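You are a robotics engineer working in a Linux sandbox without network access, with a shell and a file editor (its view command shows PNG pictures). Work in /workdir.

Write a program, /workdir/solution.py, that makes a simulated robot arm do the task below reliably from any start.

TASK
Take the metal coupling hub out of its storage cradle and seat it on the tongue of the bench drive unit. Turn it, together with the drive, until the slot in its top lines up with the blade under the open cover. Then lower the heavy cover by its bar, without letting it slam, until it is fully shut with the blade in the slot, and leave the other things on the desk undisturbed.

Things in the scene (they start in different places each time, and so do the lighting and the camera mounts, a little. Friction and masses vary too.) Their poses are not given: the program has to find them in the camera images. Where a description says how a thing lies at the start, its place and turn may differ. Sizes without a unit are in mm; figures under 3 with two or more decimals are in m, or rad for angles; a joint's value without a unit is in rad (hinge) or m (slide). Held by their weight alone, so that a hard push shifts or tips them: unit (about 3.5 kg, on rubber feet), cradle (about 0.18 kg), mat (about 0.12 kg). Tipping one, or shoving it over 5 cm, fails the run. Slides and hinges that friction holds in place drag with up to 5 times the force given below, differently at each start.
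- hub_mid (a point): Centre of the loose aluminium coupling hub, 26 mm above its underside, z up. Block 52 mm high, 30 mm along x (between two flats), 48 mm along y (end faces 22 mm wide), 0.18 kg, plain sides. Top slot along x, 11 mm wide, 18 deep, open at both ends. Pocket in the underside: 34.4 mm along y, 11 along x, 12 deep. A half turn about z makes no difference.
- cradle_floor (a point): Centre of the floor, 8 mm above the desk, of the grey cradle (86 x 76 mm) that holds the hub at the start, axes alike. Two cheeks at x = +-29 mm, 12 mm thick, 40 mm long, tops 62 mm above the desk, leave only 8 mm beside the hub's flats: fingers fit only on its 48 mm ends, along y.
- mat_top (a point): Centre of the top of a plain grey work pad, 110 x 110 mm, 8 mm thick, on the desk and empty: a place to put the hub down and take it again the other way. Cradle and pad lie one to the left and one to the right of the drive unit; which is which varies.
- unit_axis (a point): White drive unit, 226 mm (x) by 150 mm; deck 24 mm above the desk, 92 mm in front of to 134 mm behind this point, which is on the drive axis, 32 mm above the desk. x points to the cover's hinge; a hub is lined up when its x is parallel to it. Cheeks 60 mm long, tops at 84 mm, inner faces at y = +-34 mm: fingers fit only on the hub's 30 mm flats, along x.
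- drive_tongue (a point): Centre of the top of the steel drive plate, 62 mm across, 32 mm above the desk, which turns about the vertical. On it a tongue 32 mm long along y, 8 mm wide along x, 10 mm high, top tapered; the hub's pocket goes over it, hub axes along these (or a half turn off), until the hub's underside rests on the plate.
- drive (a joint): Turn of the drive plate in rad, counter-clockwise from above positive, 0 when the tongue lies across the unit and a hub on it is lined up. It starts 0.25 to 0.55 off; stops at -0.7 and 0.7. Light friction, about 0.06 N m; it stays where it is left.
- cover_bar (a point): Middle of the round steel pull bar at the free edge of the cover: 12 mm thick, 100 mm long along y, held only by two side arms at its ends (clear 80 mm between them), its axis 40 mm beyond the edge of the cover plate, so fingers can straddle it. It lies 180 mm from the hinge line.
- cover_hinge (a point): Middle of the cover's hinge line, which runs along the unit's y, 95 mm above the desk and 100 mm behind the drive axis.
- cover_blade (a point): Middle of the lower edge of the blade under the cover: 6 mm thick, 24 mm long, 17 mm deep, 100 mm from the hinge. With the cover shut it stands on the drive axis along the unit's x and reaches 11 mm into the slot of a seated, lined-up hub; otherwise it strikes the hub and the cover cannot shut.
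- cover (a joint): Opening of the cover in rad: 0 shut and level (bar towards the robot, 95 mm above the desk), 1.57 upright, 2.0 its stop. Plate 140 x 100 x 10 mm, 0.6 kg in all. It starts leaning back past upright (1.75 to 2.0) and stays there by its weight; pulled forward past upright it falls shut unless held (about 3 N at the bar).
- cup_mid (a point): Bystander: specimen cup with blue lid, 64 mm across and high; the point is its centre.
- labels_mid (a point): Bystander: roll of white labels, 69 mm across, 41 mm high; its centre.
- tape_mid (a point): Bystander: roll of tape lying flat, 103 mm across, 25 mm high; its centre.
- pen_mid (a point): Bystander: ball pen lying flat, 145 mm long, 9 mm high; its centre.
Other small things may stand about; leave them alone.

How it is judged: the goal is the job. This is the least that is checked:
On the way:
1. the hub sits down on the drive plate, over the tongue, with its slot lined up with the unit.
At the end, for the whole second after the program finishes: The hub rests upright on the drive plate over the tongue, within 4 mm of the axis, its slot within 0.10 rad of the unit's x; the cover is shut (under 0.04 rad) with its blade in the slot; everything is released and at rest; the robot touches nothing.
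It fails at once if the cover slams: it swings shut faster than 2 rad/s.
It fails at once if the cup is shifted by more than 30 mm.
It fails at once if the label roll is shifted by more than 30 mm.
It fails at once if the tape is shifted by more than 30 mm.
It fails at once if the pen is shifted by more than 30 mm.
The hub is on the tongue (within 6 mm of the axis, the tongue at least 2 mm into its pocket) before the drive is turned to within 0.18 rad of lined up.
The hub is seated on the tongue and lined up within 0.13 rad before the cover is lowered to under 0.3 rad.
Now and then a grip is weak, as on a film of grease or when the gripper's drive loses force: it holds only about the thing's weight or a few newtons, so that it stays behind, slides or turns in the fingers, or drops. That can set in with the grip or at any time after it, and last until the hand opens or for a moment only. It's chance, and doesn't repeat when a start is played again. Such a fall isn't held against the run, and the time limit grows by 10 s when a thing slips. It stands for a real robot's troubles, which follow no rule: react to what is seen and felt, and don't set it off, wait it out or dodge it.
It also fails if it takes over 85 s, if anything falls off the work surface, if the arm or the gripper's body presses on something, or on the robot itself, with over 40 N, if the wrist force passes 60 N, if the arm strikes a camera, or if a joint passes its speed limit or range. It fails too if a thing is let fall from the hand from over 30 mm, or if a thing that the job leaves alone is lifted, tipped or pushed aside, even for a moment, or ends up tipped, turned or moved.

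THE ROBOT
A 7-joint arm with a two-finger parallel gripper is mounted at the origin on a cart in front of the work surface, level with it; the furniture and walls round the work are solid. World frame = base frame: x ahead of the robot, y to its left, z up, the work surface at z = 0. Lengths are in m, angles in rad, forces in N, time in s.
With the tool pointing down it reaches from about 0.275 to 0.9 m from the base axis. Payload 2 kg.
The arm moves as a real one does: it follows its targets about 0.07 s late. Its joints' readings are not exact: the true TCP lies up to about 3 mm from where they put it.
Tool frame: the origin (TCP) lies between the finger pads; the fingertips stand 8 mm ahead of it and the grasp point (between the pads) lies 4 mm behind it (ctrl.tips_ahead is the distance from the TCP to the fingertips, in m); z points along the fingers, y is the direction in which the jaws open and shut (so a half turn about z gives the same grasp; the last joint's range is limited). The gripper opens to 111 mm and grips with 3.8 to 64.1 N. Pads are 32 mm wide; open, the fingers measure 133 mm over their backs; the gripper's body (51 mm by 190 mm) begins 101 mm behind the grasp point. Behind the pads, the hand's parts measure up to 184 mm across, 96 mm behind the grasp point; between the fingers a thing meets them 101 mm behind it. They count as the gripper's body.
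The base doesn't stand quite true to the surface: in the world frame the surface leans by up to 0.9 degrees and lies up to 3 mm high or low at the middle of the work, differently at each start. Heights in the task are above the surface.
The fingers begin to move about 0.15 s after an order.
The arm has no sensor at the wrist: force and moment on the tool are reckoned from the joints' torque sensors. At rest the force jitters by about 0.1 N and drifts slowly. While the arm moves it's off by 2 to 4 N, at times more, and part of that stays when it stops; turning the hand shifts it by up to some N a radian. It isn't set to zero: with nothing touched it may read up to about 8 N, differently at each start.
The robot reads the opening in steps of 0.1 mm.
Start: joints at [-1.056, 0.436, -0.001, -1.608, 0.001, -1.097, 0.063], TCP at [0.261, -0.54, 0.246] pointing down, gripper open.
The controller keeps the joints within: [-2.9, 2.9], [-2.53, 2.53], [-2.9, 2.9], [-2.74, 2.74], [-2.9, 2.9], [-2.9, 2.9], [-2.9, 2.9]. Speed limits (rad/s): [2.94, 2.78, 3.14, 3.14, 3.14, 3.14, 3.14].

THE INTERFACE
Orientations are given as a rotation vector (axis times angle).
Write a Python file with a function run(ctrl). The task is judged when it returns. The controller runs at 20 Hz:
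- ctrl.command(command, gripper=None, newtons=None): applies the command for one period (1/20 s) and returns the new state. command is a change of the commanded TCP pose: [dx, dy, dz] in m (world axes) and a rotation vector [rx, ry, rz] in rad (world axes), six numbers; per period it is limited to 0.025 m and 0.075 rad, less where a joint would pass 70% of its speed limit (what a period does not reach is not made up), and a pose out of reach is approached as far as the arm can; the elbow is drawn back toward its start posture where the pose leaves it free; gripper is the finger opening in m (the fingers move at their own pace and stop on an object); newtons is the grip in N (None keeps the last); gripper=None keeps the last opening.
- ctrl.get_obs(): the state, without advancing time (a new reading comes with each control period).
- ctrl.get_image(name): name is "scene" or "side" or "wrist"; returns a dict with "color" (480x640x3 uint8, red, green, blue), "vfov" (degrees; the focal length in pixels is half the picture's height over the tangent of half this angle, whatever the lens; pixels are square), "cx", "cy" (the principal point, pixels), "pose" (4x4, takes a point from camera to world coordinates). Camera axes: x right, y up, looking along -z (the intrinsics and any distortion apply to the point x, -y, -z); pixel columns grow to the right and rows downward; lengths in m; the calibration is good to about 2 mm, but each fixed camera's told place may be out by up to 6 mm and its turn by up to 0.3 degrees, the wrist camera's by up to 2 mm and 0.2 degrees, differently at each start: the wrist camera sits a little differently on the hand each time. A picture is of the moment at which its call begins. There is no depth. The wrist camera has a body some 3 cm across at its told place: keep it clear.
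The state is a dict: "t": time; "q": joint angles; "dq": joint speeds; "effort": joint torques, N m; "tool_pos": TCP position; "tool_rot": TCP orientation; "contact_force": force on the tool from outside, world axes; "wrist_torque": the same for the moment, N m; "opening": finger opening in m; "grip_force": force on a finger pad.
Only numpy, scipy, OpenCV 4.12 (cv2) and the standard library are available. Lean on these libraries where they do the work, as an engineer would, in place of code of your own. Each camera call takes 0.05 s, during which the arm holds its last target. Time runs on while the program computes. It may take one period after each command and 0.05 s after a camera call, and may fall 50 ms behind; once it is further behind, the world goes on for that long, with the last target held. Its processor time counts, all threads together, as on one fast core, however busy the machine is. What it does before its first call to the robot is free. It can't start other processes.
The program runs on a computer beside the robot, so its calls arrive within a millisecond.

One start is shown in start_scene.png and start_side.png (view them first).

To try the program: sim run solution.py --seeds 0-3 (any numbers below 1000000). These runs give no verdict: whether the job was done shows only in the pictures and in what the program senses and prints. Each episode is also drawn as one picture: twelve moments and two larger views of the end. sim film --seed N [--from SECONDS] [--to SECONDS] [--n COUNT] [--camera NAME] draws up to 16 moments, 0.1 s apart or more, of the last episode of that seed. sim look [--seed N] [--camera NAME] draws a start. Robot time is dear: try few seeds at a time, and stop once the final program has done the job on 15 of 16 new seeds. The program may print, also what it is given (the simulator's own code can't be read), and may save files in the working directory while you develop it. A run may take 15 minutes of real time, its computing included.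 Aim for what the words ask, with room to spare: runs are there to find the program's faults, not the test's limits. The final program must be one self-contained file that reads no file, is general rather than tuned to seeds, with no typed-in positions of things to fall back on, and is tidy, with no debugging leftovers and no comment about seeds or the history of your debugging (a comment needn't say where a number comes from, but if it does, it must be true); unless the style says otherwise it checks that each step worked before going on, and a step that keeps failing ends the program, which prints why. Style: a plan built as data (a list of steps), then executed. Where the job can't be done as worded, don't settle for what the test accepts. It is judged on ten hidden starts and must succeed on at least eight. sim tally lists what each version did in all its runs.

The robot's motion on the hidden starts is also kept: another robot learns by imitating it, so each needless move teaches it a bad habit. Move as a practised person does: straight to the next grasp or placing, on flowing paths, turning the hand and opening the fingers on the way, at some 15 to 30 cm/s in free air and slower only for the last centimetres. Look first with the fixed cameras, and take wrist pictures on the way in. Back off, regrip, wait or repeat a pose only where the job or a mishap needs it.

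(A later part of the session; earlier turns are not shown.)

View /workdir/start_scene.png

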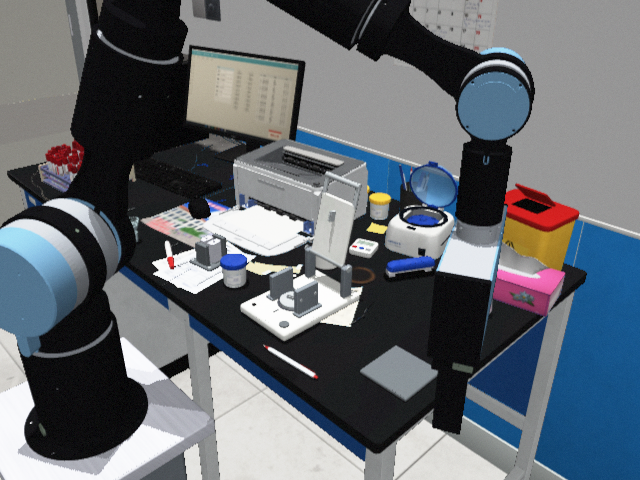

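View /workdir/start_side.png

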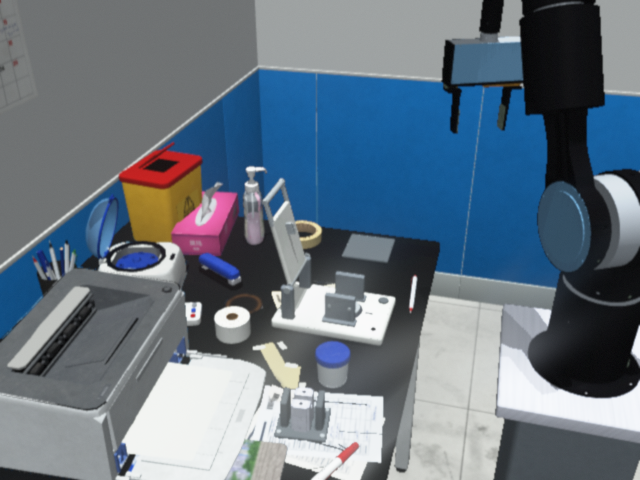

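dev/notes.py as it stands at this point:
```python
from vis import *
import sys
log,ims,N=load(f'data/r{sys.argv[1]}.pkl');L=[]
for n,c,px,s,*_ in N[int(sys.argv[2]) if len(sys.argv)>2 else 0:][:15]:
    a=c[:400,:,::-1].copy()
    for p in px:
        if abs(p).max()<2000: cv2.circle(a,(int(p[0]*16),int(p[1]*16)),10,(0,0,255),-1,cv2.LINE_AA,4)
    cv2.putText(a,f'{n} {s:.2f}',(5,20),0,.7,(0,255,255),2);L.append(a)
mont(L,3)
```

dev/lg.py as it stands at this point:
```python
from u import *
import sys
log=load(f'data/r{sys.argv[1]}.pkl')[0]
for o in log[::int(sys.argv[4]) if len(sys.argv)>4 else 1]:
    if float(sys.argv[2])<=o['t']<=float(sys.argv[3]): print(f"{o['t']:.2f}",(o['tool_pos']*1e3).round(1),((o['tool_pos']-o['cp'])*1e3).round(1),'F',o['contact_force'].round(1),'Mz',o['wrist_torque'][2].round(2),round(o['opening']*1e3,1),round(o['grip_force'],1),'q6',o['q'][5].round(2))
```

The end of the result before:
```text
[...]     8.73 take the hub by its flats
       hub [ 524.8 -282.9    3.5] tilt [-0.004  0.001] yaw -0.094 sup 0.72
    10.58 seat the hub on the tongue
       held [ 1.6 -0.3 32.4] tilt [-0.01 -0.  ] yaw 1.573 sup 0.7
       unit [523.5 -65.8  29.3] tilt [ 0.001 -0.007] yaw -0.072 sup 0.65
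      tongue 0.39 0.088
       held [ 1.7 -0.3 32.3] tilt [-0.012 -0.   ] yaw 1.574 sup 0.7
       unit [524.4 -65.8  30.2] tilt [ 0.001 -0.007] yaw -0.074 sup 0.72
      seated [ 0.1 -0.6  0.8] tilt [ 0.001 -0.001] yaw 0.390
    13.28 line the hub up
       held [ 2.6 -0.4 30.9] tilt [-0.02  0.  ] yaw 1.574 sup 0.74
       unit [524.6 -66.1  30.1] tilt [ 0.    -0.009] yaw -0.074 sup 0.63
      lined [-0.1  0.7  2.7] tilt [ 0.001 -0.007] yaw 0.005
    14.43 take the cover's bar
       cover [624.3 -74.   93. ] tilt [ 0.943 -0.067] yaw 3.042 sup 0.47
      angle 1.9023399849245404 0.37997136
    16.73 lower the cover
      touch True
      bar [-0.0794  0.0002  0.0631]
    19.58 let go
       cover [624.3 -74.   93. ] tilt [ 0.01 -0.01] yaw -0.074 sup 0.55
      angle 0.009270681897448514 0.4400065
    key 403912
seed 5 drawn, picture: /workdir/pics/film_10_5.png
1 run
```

View /workdir/pics/film_10_5.png

```bash
cd /workdir; python3 dev/notes.py 5; python3 dev/lg.py 5 4.3 5.3; echo; python3 dev/lg.py 5 7.7 9; echo; python3 dev/lg.py 5 10 10.9; echo; python3 dev/lg.py 5 12 14.6; echo; python3 dev/lg.py 5 16.2 20.2
```

View /workdir/pics/z.png

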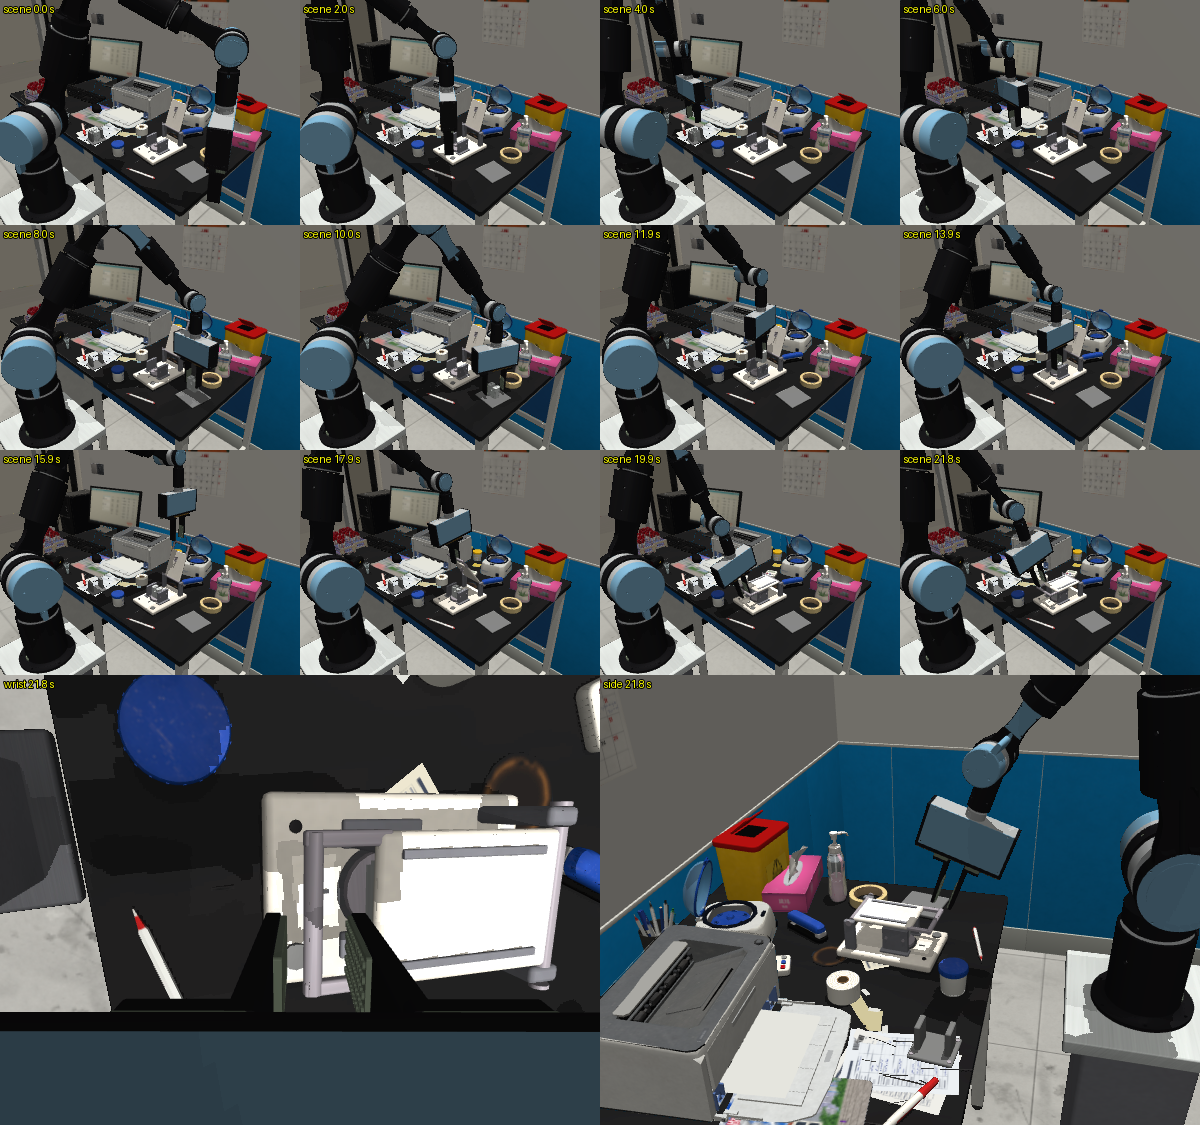

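```text
4.33 [383.3 241.5  89.2] [ 1.3 -1.3 12.8] F [-1.1 -5.9  0.5] Mz 0.84 76.0 0.0 q6 -0.57
4.38 [383.1 241.5  80.7] [ 0.8 -1.5 11.8] F [-1.2 -6.3  0.5] Mz 0.84 76.0 0.0 q6 -0.55
4.43 [382.8 241.5  72.4] [ 0.3 -1.6 10.7] F [-0.2 -6.3  0.6] Mz 0.67 76.0 0.0 q6 -0.53
4.48 [382.7 241.6  64.7] [-0.1 -1.6  8.9] F [-0.9 -5.   0. ] Mz 0.64 76.0 0.0 q6 -0.51
4.53 [382.6 241.6  57.9] [-0.4 -1.6  6.9] F [-1.1 -6.1 -0.1] Mz 0.76 76.0 0.0 q6 -0.5
4.58 [382.6 241.6  52.3] [-0.6 -1.7  5. ] F [-0.6 -6.7 -0.1] Mz 0.75 76.0 0.0 q6 -0.49
4.63 [382.6 241.5  48.1] [-0.6 -1.8  3.2] F [-0.3 -6.7 -0.2] Mz 0.77 76.0 0.0 q6 -0.48
4.68 [382.4 241.4  45.3] [-0.9 -2.   1.5] F [-0.4 -6.5 -0.4] Mz 0.7 76.0 0.0 q6 -0.47
4.73 [382.2 241.4  43.8] [-1.1 -2.   0. ] F [-0.4 -6.5 -0.5] Mz 0.69 69.7 0.0 q6 -0.47
4.78 [382.3 241.7  43.7] [-1.  -1.7 -0.1] F [-0.3 -6.8 -0.3] Mz 0.68 58.1 0.0 q6 -0.46
4.83 [382.8 242.2  44.1] [-0.5 -1.2  0.3] F [ 0.7 -6.6 -2.7] Mz 0.77 47.8 44.8 q6 -0.46
4.88 [383.2 242.5  44.6] [-0.  -0.8  0.8] F [-0.8 -6.7 -2.1] Mz 0.8 47.8 44.8 q6 -0.46
4.93 [383.5 242.7  44.9] [ 0.2 -0.6 -0.9] F [-1.  -6.7 -2.6] Mz 0.81 47.8 44.8 q6 -0.46
4.98 [383.5 242.8  45.9] [ 0.2 -0.6 -3.9] F [-0.7 -6.4 -3.1] Mz 0.81 47.8 44.8 q6 -0.47
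5.03 [382.7 242.3  48.4] [-0.5 -1.  -7.4] F [-0.5 -5.6 -3.6] Mz 0.65 47.8 44.8 q6 -0.48
5.08 [382.1 242.   53.2] [ -1.2  -1.4 -10.6] F [-0.9 -5.5 -3.7] Mz 0.66 47.8 44.8 q6 -0.49
5.13 [381.9 241.9  60.5] [ -1.4  -1.5 -13.3] F [-1.  -5.6 -4. ] Mz 0.7 47.8 44.8 q6 -0.51
5.18 [382.  241.8  70.1] [ -1.3  -1.6 -15.7] F [-1.  -6.  -3.5] Mz 0.77 47.8 44.8 q6 -0.54
5.23 [382.2 241.7  81.8] [ -1.   -1.6 -16.1] F [-1.3 -6.4 -2.7] Mz 0.85 47.8 44.8 q6 -0.56
5.28 [382.7 242.   94.7] [ -0.6  -1.4 -15.2] F [-0.8 -6.4 -3.1] Mz 0.75 47.8 44.8 q6 -0.6

7.73 [ 516.1 -277.1  125.5] [-1.4  3.3 13.3] F [-2.  -6.2 -1.1] Mz 0.98 47.8 44.8 q6 -0.82
7.78 [ 518.5 -279.9  117.7] [ 0.5  0.8 15.7] F [-1.8 -6.4 -1.4] Mz 0.92 47.8 44.8 q6 -0.8
7.83 [ 520.1 -281.4  107.9] [ 1.5 -0.5 15.6] F [-0.9 -6.7 -2.6] Mz 0.84 47.8 44.8 q6 -0.78
7.88 [ 520.3 -281.4   97.2] [ 1.  -0.3 13.9] F [-1.  -6.  -2.6] Mz 0.86 47.8 44.8 q6 -0.76
7.93 [ 520.  -281.    86.9] [-0.   0.3 12.6] F [-2.  -5.8 -2.6] Mz 0.92 47.8 44.8 q6 -0.75
7.98 [ 520.3 -280.8   77.3] [-0.4  0.8 12.1] F [-1.4 -5.5 -2.6] Mz 0.74 47.8 44.8 q6 -0.73
8.03 [ 521.1 -280.8   68.3] [-0.2  1.  10.8] F [-1.1 -5.7 -2.3] Mz 0.76 47.8 44.8 q6 -0.71
8.08 [ 521.8 -280.8   60. ] [0.1 1.3 8.9] F [-1.  -5.5 -2. ] Mz 0.73 47.8 44.8 q6 -0.69
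8.13 [ 522.2 -280.7   52.7] [0.1 1.5 6.8] F [-1.8 -4.7 -2.5] Mz 0.82 47.8 44.8 q6 -0.68
8.18 [ 522.4 -280.7   46.9] [0.  1.5 4.8] F [-1.5 -5.7 -2.1] Mz 0.85 47.8 44.8 q6 -0.67
8.23 [ 522.5 -281.    42.6] [0.  1.3 3. ] F [-1.4 -5.8 -2.8] Mz 0.85 47.8 44.8 q6 -0.66
8.28 [ 522.5 -281.4   39.8] [0.  0.9 1.4] F [-1.7 -5.8 -3. ] Mz 0.85 47.8 44.8 q6 -0.66
8.33 [ 522.6 -281.8   38.5] [0.1 0.5 1.2] F [-1.6 -5.5 -2.3] Mz 0.8 47.8 44.8 q6 -0.65
8.38 [ 522.9 -282.1   38.1] [0.4 0.2 2. ] F [-1.3 -5.8 -2.2] Mz 0.79 47.8 44.8 q6 -0.65
8.43 [ 523.4 -282.5   37.8] [ 0.9 -0.2  2.9] F [-1.1 -5.7 -1.7] Mz 0.76 47.8 44.8 q6 -0.65
8.48 [ 523.7 -282.7   37.3] [ 1.2 -0.5  3.6] F [-1.  -5.6 -1.3] Mz 0.72 47.8 44.9 q6 -0.65
8.53 [ 524.  -282.8   37. ] [ 1.5 -0.5  4.5] F [-2.8 -0.4 36.1] Mz 0.81 47.8 45.0 q6 -0.65
8.58 [ 524.  -282.8   37.1] [ 1.5 -0.5  0. ] F [-3.2 -1.4 27.9] Mz 0.77 47.8 45.0 q6 -0.65
8.63 [ 523.8 -282.7   37.4] [ 1.3 -0.4  0.4] F [-1.4 -5.4 -2.6] Mz 0.71 47.8 44.8 q6 -0.65
8.68 [ 524.  -282.7   38. ] [ 1.5 -0.4  1. ] F [-1.  -5.7 -2.2] Mz 0.7 47.8 44.8 q6 -0.65
8.73 [ 523.9 -282.7   38.2] [ 1.5 -0.4  1.2] F [-0.9 -5.7 -0.4] Mz 0.69 54.2 0.0 q6 -0.65
8.78 [ 523.8 -282.6   38.2] [ 1.3 -0.3  1.2] F [-0.8 -5.6 -0.2] Mz 0.72 65.3 0.0 q6 -0.65
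8.83 [ 523.4 -282.8   38. ] [ 0.9 -0.5  1.1] F [-0.8 -5.8  0.1] Mz 0.73 71.0 0.0 q6 -0.65
8.88 [ 522.9 -283.    37.7] [ 0.3 -0.7  0.8] F [-0.9 -6.2 -0.2] Mz 0.75 73.0 0.0 q6 -0.65
8.93 [ 522.6 -282.9   37.3] [-0.1 -0.6  0.4] F [-1.2 -6.5 -0.5] Mz 0.85 73.7 0.0 q6 -0.65
8.98 [ 522.5 -282.6   37. ] [-0.3 -0.2  0.2] F [-0.9 -6.7 -0.5] Mz 0.89 73.8 0.0 q6 -0.65

10.03 [ 524.7 -283.4   35.8] [-0.1 -0.6  0.3] F [ 0.7 -9.5 -1. ] Mz 1.9 74.1 0.0 q6 -0.65
10.08 [ 524.9 -283.1   35.7] [ 0.1 -0.3  0.2] F [ 0.8 -9.6 -1.3] Mz 1.9 74.1 0.0 q6 -0.65
10.13 [ 524.9 -283.    35.7] [ 0.2 -0.2  0.3] F [ 1.4 -9.  -1.4] Mz 1.82 74.1 0.0 q6 -0.66
10.18 [ 524.9 -283.2   35.7] [ 0.2 -0.3  0.3] F [ 1.2 -9.4 -1.1] Mz 1.88 74.1 0.0 q6 -0.66
10.23 [ 524.7 -283.4   35.8] [ 0.  -0.5  0.3] F [ 1.8 -9.3 -1.2] Mz 1.85 74.1 0.0 q6 -0.66
10.28 [ 524.6 -283.7   35.8] [-0.1 -0.8  0.3] F [ 1.5 -9.9 -1.3] Mz 1.89 74.1 0.0 q6 -0.66
10.33 [ 524.5 -283.9   35.8] [-0.2 -1.   0.3] F [  1.8 -10.1  -1.1] Mz 1.92 74.1 0.0 q6 -0.66
10.38 [ 524.3 -283.8   35.8] [-0.4 -1.   0.3] F [ 2.  -9.9 -0.9] Mz 1.92 67.7 0.0 q6 -0.66
10.43 [ 523.9 -283.6   35.8] [-0.7 -0.8  0.4] F [ 1.6 -9.3 -1.3] Mz 1.84 56.1 0.0 q6 -0.66
10.48 [ 523.8 -283.7   36.1] [-0.9 -0.9  0.6] F [ 1.7 -9.3 -1.3] Mz 1.82 42.6 0.0 q6 -0.66
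10.53 [ 523.9 -283.9   36.5] [-0.8 -1.   1. ] F [-0.4 -8.6 -0. ] Mz 1.82 29.8 44.4 q6 -0.66
10.58 [ 524.1 -283.7   36.7] [-0.6 -0.9  1.3] F [ 1.8 -9.5 -2.8] Mz 1.83 29.8 45.0 q6 -0.66
10.63 [ 524.3 -283.3   36.8] [-0.4 -0.5 -0.8] F [ 1.5 -9.4 -3.3] Mz 1.82 29.8 45.0 q6 -0.66
10.68 [ 524.6 -282.8   37.4] [-0.1  0.1 -4.6] F [ 1.9 -9.4 -4.1] Mz 1.84 29.8 45.0 q6 -0.66
10.73 [ 524.  -282.    39.5] [-0.7  0.8 -9. ] F [ 2.  -9.9 -4.2] Mz 1.98 29.8 45.0 q6 -0.67
10.78 [ 523.2 -281.5   44.2] [ -1.5   1.4 -13. ] F [ 1.3 -9.5 -4.1] Mz 1.86 29.8 45.0 q6 -0.68
10.83 [ 523.  -281.4   52.1] [ -1.7   1.5 -16. ] F [ 1.  -8.6 -3.6] Mz 1.67 29.8 45.0 q6 -0.69
10.88 [ 523.3 -281.6   62.7] [ -1.4   1.3 -18.4] F [ 1.2 -9.9 -3.7] Mz 1.9 29.8 45.0 q6 -0.71

12.03 [519.8 -75.4 138.3] [-0.6 -4.3  7.2] F [ 2.5 -8.5 -1.7] Mz 1.67 29.8 45.0 q6 -0.78
12.08 [521.4 -69.1 135.1] [ 0.2 -0.4  9.4] F [ 2.7 -7.9 -2. ] Mz 1.63 29.8 45.0 q6 -0.77
12.13 [522.8 -66.1 130.3] [ 0.9  2.3 11.1] F [ 3.3 -8.6 -1.2] Mz 1.73 29.8 45.0 q6 -0.75
12.18 [523.5 -65.8 123.9] [ 0.9  2.3 11. ] F [ 2.8 -8.8 -1.7] Mz 1.56 29.8 45.0 q6 -0.74
12.28 [521.6 -68.3 111.1] [-1.6 -0.3  4.2] F [  1.4 -10.6  -2.8] Mz 1.62 29.8 45.0 q6 -0.72
12.33 [521.6 -69.  106.8] [-2.1 -1.3  5.6] F [  0.7 -10.   -1.9] Mz 1.45 29.8 45.0 q6 -0.71
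12.38 [523.1 -69.5 102.4] [-1.  -1.9  6.3] F [ 2.5 -9.8 -2. ] Mz 1.56 29.8 45.0 q6 -0.7
12.43 [524.1 -69.7  97.7] [-0.3 -2.2  6.3] F [  2.7 -10.1  -2.5] Mz 1.62 29.8 45.0 q6 -0.69
12.48 [524.4 -69.6  92.9] [-0.3 -2.2  5.8] F [ 2.5 -9.2 -2.6] Mz 1.52 29.8 45.0 q6 -0.68
12.53 [524.4 -69.2  88.3] [-0.4 -1.8  4.6] F [ 1.8 -9.8 -2.3] Mz 1.49 29.8 45.0 q6 -0.67
12.58 [524.5 -68.8  84.3] [-0.5 -1.5  3.6] F [  1.7 -10.   -2.1] Mz 1.51 29.8 45.0 q6 -0.66
12.63 [524.6 -68.5  81.1] [-0.5 -1.1  2.9] F [  1.5 -10.2  -1.4] Mz 1.51 29.8 45.0 q6 -0.65
12.68 [524.8 -68.1  78.6] [-0.4 -0.8  2.5] F [  1.8 -10.5  -1.8] Mz 1.6 29.8 45.0 q6 -0.65
12.73 [525.  -67.9  76.6] [-0.2 -0.6  2.2] F [ 1.8 -9.9 -1.8] Mz 1.51 29.8 45.0 q6 -0.64
12.78 [524.9 -67.8  75. ] [-0.2 -0.5  1.9] F [ 1.5 -9.8 -1.3] Mz 1.41 29.8 45.0 q6 -0.64
12.83 [524.7 -67.8  73.8] [-0.4 -0.5  1.9] F [ 1.4 -9.7 -1.1] Mz 1.43 29.8 45.0 q6 -0.63
12.88 [524.5 -67.8  72.7] [-0.6 -0.5  2. ] F [ 1.4 -9.6 -1.3] Mz 1.46 29.8 45.0 q6 -0.63
12.93 [524.6 -67.8  71.7] [-0.6 -0.5  2.3] F [ 1.8 -9.6 -1.4] Mz 1.48 29.8 45.0 q6 -0.63
12.98 [524.9 -67.9  70.7] [-0.3 -0.6  2.5] F [ 1.9 -9.6 -1.2] Mz 1.49 29.8 45.0 q6 -0.63
13.03 [525.1 -67.9  69.5] [-0.  -0.6  2.6] F [ 1.9 -9.9 -1.5] Mz 1.51 29.8 45.0 q6 -0.62
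13.08 [525.3 -67.9  68.3] [ 0.1 -0.6  2.6] F [ 2.  -9.6 -1.6] Mz 1.48 29.8 45.0 q6 -0.62
13.13 [525.3 -67.8  67. ] [ 0.1 -0.6  2.5] F [  1.7 -10.   -2.2] Mz 1.52 29.8 45.0 q6 -0.62
13.18 [525.3 -67.8  65.6] [ 0.1 -0.6  2.3] F [  1.9 -10.1  -2.2] Mz 1.53 29.8 45.0 q6 -0.62
13.23 [525.2 -67.8  64.3] [ 0.1 -0.5  2.3] F [  1.9 -10.   -2.1] Mz 1.58 29.8 45.0 q6 -0.61
13.28 [525.3 -67.8  63.2] [ 0.1 -0.6  2.5] F [-2.2 -8.  28.2] Mz 1.65 29.8 45.0 q6 -0.61
13.33 [525.3 -67.9  63.2] [ 0.2 -0.6 -0.1] F [-4.7 -6.6 33.6] Mz 1.76 29.8 45.0 q6 -0.61
13.38 [525.8 -67.8  63.5] [ 0.6 -0.5  0.3] F [  2.2 -10.4  -0.8] Mz 1.65 29.8 45.0 q6 -0.61
13.43 [525.8 -67.7  63.8] [ 0.7 -0.4  0.5] F [  1.9 -10.5  -2.6] Mz 1.62 29.8 45.0 q6 -0.61
13.48 [525.6 -67.7  64. ] [ 0.5 -0.5  0.7] F [  2.  -10.3  -3.1] Mz 1.66 29.8 45.0 q6 -0.61
13.53 [525.6 -67.9  64.1] [ 0.5 -0.6  0.9] F [  1.6 -10.   -3.2] Mz 1.57 29.8 45.0 q6 -0.61
13.58 [525.5 -68.1  64.1] [ 0.4 -0.8  0.9] F [  0.8 -10.2  -2.9] Mz 1.64 29.8 45.0 q6 -0.61
13.63 [525.1 -68.2  64. ] [ 0.1 -0.9  0.8] F [  1.7 -10.3  -2.2] Mz 1.88 29.8 45.0 q6 -0.61
13.68 [525.1 -68.2  64. ] [ 0.1 -0.9  0.7] F [  1.  -10.5  -1. ] Mz 1.88 29.8 45.0 q6 -0.62
13.73 [525.1 -68.2  63.9] [ 0.1 -0.8  0.7] F [  0.7 -10.9  -1.4] Mz 1.9 29.8 45.0 q6 -0.62
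13.78 [525.  -68.1  63.9] [ 0.  -0.8  0.7] F [  1.4 -10.4  -1.3] Mz 1.94 29.8 45.0 q6 -0.62
13.83 [525.  -68.1  63.9] [ 0.  -0.8  0.7] F [  1.3 -10.3  -1.3] Mz 1.93 29.8 45.0 q6 -0.62
13.88 [525.  -68.1  63.9] [ 0.  -0.7  0.7] F [  1.1 -10.7  -0.7] Mz 2.04 29.8 45.0 q6 -0.62
13.93 [524.9 -68.1  63.9] [-0.  -0.7  0.7] F [  1.  -10.4  -0.2] Mz 1.98 29.8 45.0 q6 -0.62
13.98 [524.9 -68.1  63.9] [-0.  -0.7  0.6] F [  0.5 -10.4   0.3] Mz 1.98 29.8 45.0 q6 -0.62
14.03 [524.9 -68.1  63.8] [-0.  -0.7  0.6] F [  0.4 -10.7   0.1] Mz 2.02 29.8 45.0 q6 -0.62
14.08 [524.8 -68.   63.8] [-0.1 -0.6  0.5] F [  0.5 -11.2  -0.6] Mz 2.05 29.8 45.0 q6 -0.62
14.13 [524.8 -68.   63.7] [-0.1 -0.5  0.5] F [  0.2 -11.   -0.9] Mz 1.96 29.8 45.0 q6 -0.62
14.18 [524.8 -67.9  63.7] [-0.1 -0.5  0.5] F [  0.2 -11.   -1.3] Mz 1.97 29.8 45.0 q6 -0.62
14.28 [524.8 -67.9  63.7] [-0.1 -0.4  0.5] F [  0.4 -11.1  -2. ] Mz 1.97 29.8 45.0 q6 -0.62
14.33 [524.8 -67.7  63.7] [-0.1 -0.3  0.5] F [  0.3 -11.   -2.1] Mz 1.97 29.8 45.0 q6 -0.62
14.38 [524.8 -67.8  63.8] [-0.1 -0.4  0.5] F [  0.4 -10.2  -3.6] Mz 1.96 29.8 45.0 q6 -0.62
14.43 [525.2 -67.8  64. ] [ 0.3 -0.4  0.7] F [ 0.7 -9.8 -0.8] Mz 1.85 36.0 0.0 q6 -0.62
14.48 [525.6 -68.   64.2] [ 0.7 -0.6 -0.7] F [ 1.3 -9.9 -0.7] Mz 1.83 41.2 0.0 q6 -0.62
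14.53 [525.4 -68.   64.7] [ 0.5 -0.6 -3.5] F [ 1.1 -9.7 -1.1] Mz 1.8 43.1 0.0 q6 -0.63
14.58 [524.5 -68.   66.4] [-0.4 -0.5 -6.8] F [ 0.9 -9.4 -2.2] Mz 1.76 43.7 0.0 q6 -0.63

16.23 [684.4 -79.7 276.5] [1.6 0.1 8.4] F [ 2.4 -9.7 -1.5] Mz 1.89 44.0 0.0 q6 -1.26
16.28 [683.3 -79.5 269.8] [0.5 0.2 6.7] F [ 1.8 -9.3 -1.3] Mz 1.84 44.0 0.0 q6 -1.25
16.33 [682.1 -79.6 264.5] [-0.7  0.1  5.4] F [  1.7 -10.4  -1.5] Mz 2.04 44.0 0.0 q6 -1.24
16.38 [681.7 -79.9 260.8] [-1.2 -0.1  4.7] F [  1.4 -10.1  -1.6] Mz 1.96 44.0 0.0 q6 -1.23
16.43 [681.9 -80.2 258.1] [-0.9 -0.4  4. ] F [  2.  -10.4  -1.3] Mz 2.0 44.0 0.0 q6 -1.22
16.48 [682.3 -80.3 256.2] [-0.5 -0.6  3.1] F [  2.3 -10.7  -0.7] Mz 2.07 44.0 0.0 q6 -1.22
16.53 [682.6 -80.4 255. ] [-0.3 -0.6  1.9] F [  2.2 -10.6  -0.7] Mz 2.08 37.7 0.0 q6 -1.22
16.58 [682.7 -80.4 254.4] [-0.1 -0.6  1.3] F [  2.5 -10.2  -0.5] Mz 2.01 26.1 0.0 q6 -1.22
16.63 [682.7 -80.4 254.3] [-0.1 -0.6  1.2] F [ 0.3 -9.8  0.8] Mz 2.01 12.6 2.8 q6 -1.22
16.68 [682.9 -80.4 254.3] [ 0.1 -0.7  1.2] F [ 2.4 -9.8 -0.1] Mz 2.02 11.6 20.0 q6 -1.21
16.73 [682.9 -80.4 254.3] [ 0.1 -0.7  1.2] F [ 2.3 -9.8 -0.2] Mz 2.02 11.6 20.0 q6 -1.21
16.78 [682.9 -80.4 254.3] [ 1.5 -0.8  0.8] F [ 2.6 -9.7  0.6] Mz 2.02 11.6 20.0 q6 -1.21
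16.83 [682.9 -80.4 254.3] [ 4.4 -1.  -0.1] F [  5.  -10.3   5.8] Mz 2.0 11.6 20.0 q6 -1.21
16.88 [682.3 -80.4 254.5] [ 8.1 -1.2 -1.1] F [  8.1 -10.5   7.3] Mz 1.97 11.6 20.0 q6 -1.21
16.93 [679.7 -80.3 255.3] [11.3 -1.5 -1.6] F [ 9.4 -9.2  9.4] Mz 1.88 11.6 20.0 q6 -1.2
16.98 [675.1 -79.9 256.8] [14.  -1.7 -1.7] F [ 10.2 -10.    7.7] Mz 1.94 11.6 20.0 q6 -1.2
17.03 [668.5 -79.3 258.4] [16.2 -1.8 -1.7] F [ 9.  -9.9  7.5] Mz 1.94 11.6 20.0 q6 -1.19
17.08 [660.2 -78.7 260.1] [16.7 -1.7 -1.2] F [ 7.3 -9.3  7.6] Mz 1.85 11.6 20.0 q6 -1.18
17.13 [650.5 -77.9 261.6] [15.9 -1.6 -0.4] F [ 5.6 -8.8  6.5] Mz 1.86 11.6 20.0 q6 -1.17
17.18 [640.5 -77.  262.6] [14.7 -1.4  0.3] F [ 5.9 -7.8  2. ] Mz 1.71 11.6 20.0 q6 -1.15
17.23 [631.  -76.3 263.2] [14.  -1.3  1. ] F [ 5.4 -7.6  2. ] Mz 1.72 11.6 20.0 q6 -1.13
17.28 [621.9 -75.5 263.4] [13.7 -1.2  1.8] F [ 4.4 -7.8  3. ] Mz 1.72 11.6 20.0 q6 -1.11
17.33 [612.8 -74.8 263.1] [13.5 -1.2  2.6] F [ 3.5 -6.8  3.5] Mz 1.54 11.6 20.0 q6 -1.09
17.38 [603.8 -74.1 262.3] [13.2 -1.1  3.2] F [ 3.7 -7.7  1.4] Mz 1.66 11.6 20.0 q6 -1.06
17.43 [594.9 -73.4 261. ] [12.9 -1.   3.9] F [ 2.5 -7.8  2. ] Mz 1.63 11.6 20.0 q6 -1.04
17.48 [586.1 -72.6 259.2] [12.6 -1.   4.5] F [ 3.  -7.9  1.3] Mz 1.58 11.6 20.0 q6 -1.02
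17.53 [577.4 -71.9 257. ] [12.3 -0.9  5. ] F [ 3.5 -7.5  1.5] Mz 1.62 11.6 20.0 q6 -0.99
17.58 [568.9 -71.2 254.2] [12.1 -0.8  5.5] F [ 2.8 -7.2  1.7] Mz 1.51 11.6 20.0 q6 -0.96
17.63 [560.5 -70.5 251.1] [11.7 -0.8  6. ] F [ 2.4 -7.2  1.8] Mz 1.49 11.6 20.0 q6 -0.94
17.68 [552.3 -69.9 247.6] [11.4 -0.7  6.5] F [ 1.5 -6.7  1. ] Mz 1.4 11.6 20.0 q6 -0.91
17.73 [544.3 -69.2 243.6] [11.1 -0.7  6.9] F [ 3.  -7.3  0.4] Mz 1.51 11.6 20.0 q6 -0.88
17.78 [536.5 -68.5 239.3] [10.7 -0.6  7.4] F [ 2.4 -7.3  0.2] Mz 1.52 11.6 20.0 q6 -0.85
17.83 [528.9 -67.9 234.6] [10.3 -0.5  7.9] F [ 1.  -6.8 -1.3] Mz 1.33 11.6 20.0 q6 -0.82
17.88 [521.6 -67.3 229.5] [ 9.9 -0.5  8.3] F [ 2.1 -7.4 -0. ] Mz 1.49 11.6 20.0 q6 -0.79
17.93 [514.6 -66.7 224.1] [ 9.5 -0.5  8.8] F [ 2.1 -6.5  0.3] Mz 1.32 11.6 20.0 q6 -0.76
17.98 [507.8 -66.2 218.3] [ 9.1 -0.4  9.2] F [ 2.6 -6.1 -0.4] Mz 1.33 11.6 20.0 q6 -0.73
18.03 [501.4 -65.6 212.2] [ 8.7 -0.4  9.6] F [ 1.8 -6.9  0.2] Mz 1.32 11.6 20.0 q6 -0.7
18.08 [495.2 -65.1 205.7] [ 8.2 -0.3 10. ] F [ 1.5 -8.  -0.5] Mz 1.38 11.6 20.0 q6 -0.66
18.13 [489.4 -64.6 199. ] [ 7.8 -0.3 10.4] F [ 0.9 -7.1  0.2] Mz 1.18 11.6 20.0 q6 -0.63
18.18 [484.  -64.1 192. ] [ 7.3 -0.3 10.7] F [ 0.4 -6.7  0.4] Mz 1.06 11.6 20.0 q6 -0.59
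18.23 [478.9 -63.7 184.8] [ 6.8 -0.2 11.1] F [ 0.3 -7.3  0. ] Mz 1.12 11.6 20.0 q6 -0.56
18.28 [474.3 -63.3 177.6] [ 6.4 -0.2 11.7] F [ 0.3 -6.7 -0.3] Mz 1.01 11.6 20.0 q6 -0.52
18.33 [470.1 -62.9 170.2] [ 6.1 -0.1 12.4] F [ 0.8 -6.4  0.3] Mz 0.97 11.6 20.0 q6 -0.48
18.38 [466.3 -62.5 162.5] [ 5.6 -0.1 12.8] F [ 0.1 -6.8 -0.2] Mz 0.88 11.6 20.0 q6 -0.44
18.43 [462.7 -62.2 154.5] [ 4.9 -0.1 12.7] F [ 0.2 -6.8  0.1] Mz 0.92 11.6 20.0 q6 -0.4
18.48 [459.6 -62.  146.5] [ 4.2 -0.1 12.2] F [ 0.9 -5.4 -0.7] Mz 1.06 11.6 20.0 q6 -0.36
18.53 [456.9 -61.7 138.6] [ 3.4 -0.  11.4] F [ 1.4 -5.2 -1.2] Mz 1.08 11.6 20.0 q6 -0.33
18.58 [454.6 -61.4 131.2] [ 2.7  0.1 10.3] F [ 1.3 -5.4 -0.8] Mz 0.9 11.6 20.0 q6 -0.29
18.63 [452.9 -61.2 124.4] [2.1 0.2 9. ] F [ 0.3 -6.2 -1.2] Mz 0.85 11.6 20.0 q6 -0.26
18.68 [451.6 -61.  118.4] [1.6 0.2 7.7] F [ 0.3 -5.8 -1.1] Mz 0.83 11.6 20.0 q6 -0.24
18.73 [450.6 -60.9 113.2] [1.3 0.3 6.5] F [ 0.9 -5.1 -1. ] Mz 0.92 11.6 20.0 q6 -0.22
18.78 [449.9 -60.8 108.8] [1.  0.3 5.6] F [ 0.9 -5.1 -1.2] Mz 1.04 11.6 20.0 q6 -0.2
18.83 [449.4 -60.7 105.1] [0.8 0.3 4.8] F [ 0.2 -4.4 -0.9] Mz 1.04 11.6 20.0 q6 -0.19
18.88 [449.1 -60.7 102. ] [0.7 0.3 4.2] F [ 0.6 -4.  -0.7] Mz 1.07 11.6 20.0 q6 -0.18
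18.93 [448.8 -60.7  99.4] [0.7 0.3 3.7] F [ 0.4 -4.2 -0.1] Mz 1.07 11.6 20.0 q6 -0.17
18.98 [448.7 -60.7  97.2] [0.6 0.3 3.3] F [ 0.1 -4.1 -0.3] Mz 0.99 11.6 20.0 q6 -0.17
19.03 [448.6 -60.7  95.3] [0.6 0.3 2.9] F [-0.  -4.3 -0.1] Mz 0.96 11.6 20.0 q6 -0.16
19.08 [448.5 -60.7  93.8] [0.6 0.3 2.6] F [-0.1 -4.6 -0.2] Mz 0.94 11.6 20.0 q6 -0.16
19.13 [448.4 -60.7  92.6] [0.6 0.3 2.5] F [-0.4 -4.6 -0.1] Mz 0.95 11.6 20.0 q6 -0.15
19.18 [448.4 -60.7  91.6] [0.6 0.3 2.4] F [-0.9 -4.  -0.1] Mz 0.87 11.6 20.0 q6 -0.15
19.23 [448.4 -60.7  90.7] [0.6 0.3 2.5] F [-0.9 -4.   0.2] Mz 0.85 11.6 20.0 q6 -0.15
19.28 [448.4 -60.6  89.8] [0.6 0.3 2.5] F [-0.7 -4.2  0.2] Mz 0.85 11.6 20.0 q6 -0.14
19.33 [448.4 -60.6  88.9] [0.6 0.3 2.7] F [-0.8 -4.4  0.4] Mz 0.9 11.6 20.0 q6 -0.14
19.38 [448.4 -60.6  88. ] [0.6 0.3 2.8] F [-0.6 -4.3  0.3] Mz 0.88 11.6 20.0 q6 -0.14
19.43 [448.3 -60.6  86.9] [0.6 0.3 2.9] F [-0.2 -4.5  0.3] Mz 0.96 11.6 20.0 q6 -0.13
19.48 [448.3 -60.6  85.8] [0.6 0.2 2.8] F [ 0.  -4.8  0.4] Mz 1.0 11.6 20.0 q6 -0.13
19.53 [448.3 -60.6  84.6] [0.6 0.2 2.7] F [ 0.2 -4.6  0.4] Mz 1.08 11.6 20.0 q6 -0.13
19.58 [448.4 -60.7  83.8] [0.6 0.1 2.9] F [-12.   -1.2  40.1] Mz 1.23 11.6 20.0 q6 -0.13
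19.63 [448.5 -60.9  83.3] [ 0.7 -0.1 -0.5] F [-10.7  -1.8  38.8] Mz 1.24 11.6 20.0 q6 -0.12
19.68 [448.5 -60.9  83.7] [ 0.7 -0.  -0.1] F [ 0.2 -5.1  7. ] Mz 1.03 11.6 20.0 q6 -0.13
19.73 [448.5 -60.8  84.2] [0.7 0.  0.5] F [ 3.4 -7.1 -3. ] Mz 0.93 11.6 20.0 q6 -0.13
19.78 [448.  -61.   84.3] [ 0.2 -0.1  0.5] F [ 0.7 -9.5  0.3] Mz 0.82 17.8 0.0 q6 -0.13
19.83 [447.4 -61.3  84.2] [ 0.1 -0.5 -0.9] F [  0.6 -10.   -0.1] Mz 0.8 24.4 0.0 q6 -0.13
19.88 [446.4 -61.5  84.5] [-0.1 -0.7 -3.5] F [ 0.4 -9.8 -0.8] Mz 0.78 26.7 0.0 q6 -0.13
19.93 [445.1 -61.6  85.9] [-0.1 -0.9 -6.2] F [  0.3 -10.3  -1. ] Mz 0.84 27.6 0.0 q6 -0.14
19.98 [443.6 -61.7  89.2] [ 0.1 -1.  -8.5] F [  0.2 -10.1  -1.9] Mz 0.83 27.8 0.0 q6 -0.15
20.03 [442.  -61.7  94.5] [  0.7  -1.1 -10.2] F [  0.1 -10.3  -1.9] Mz 0.82 27.9 0.0 q6 -0.17
20.08 [440.2 -61.7 101.5] [  1.5  -1.2 -11.5] F [-0.5 -9.8 -2.2] Mz 0.69 27.9 0.0 q6 -0.19
20.13 [438.1 -61.6 109.8] [  1.9  -1.2 -11.6] F [ 0.  -8.8 -1.4] Mz 0.7 27.9 0.0 q6 -0.21
20.18 [435.8 -61.4 118.9] [  2.2  -1.2 -10.8] F [-0.2 -9.1 -1. ] Mz 0.7 28.1 0.0 q6 -0.23
```

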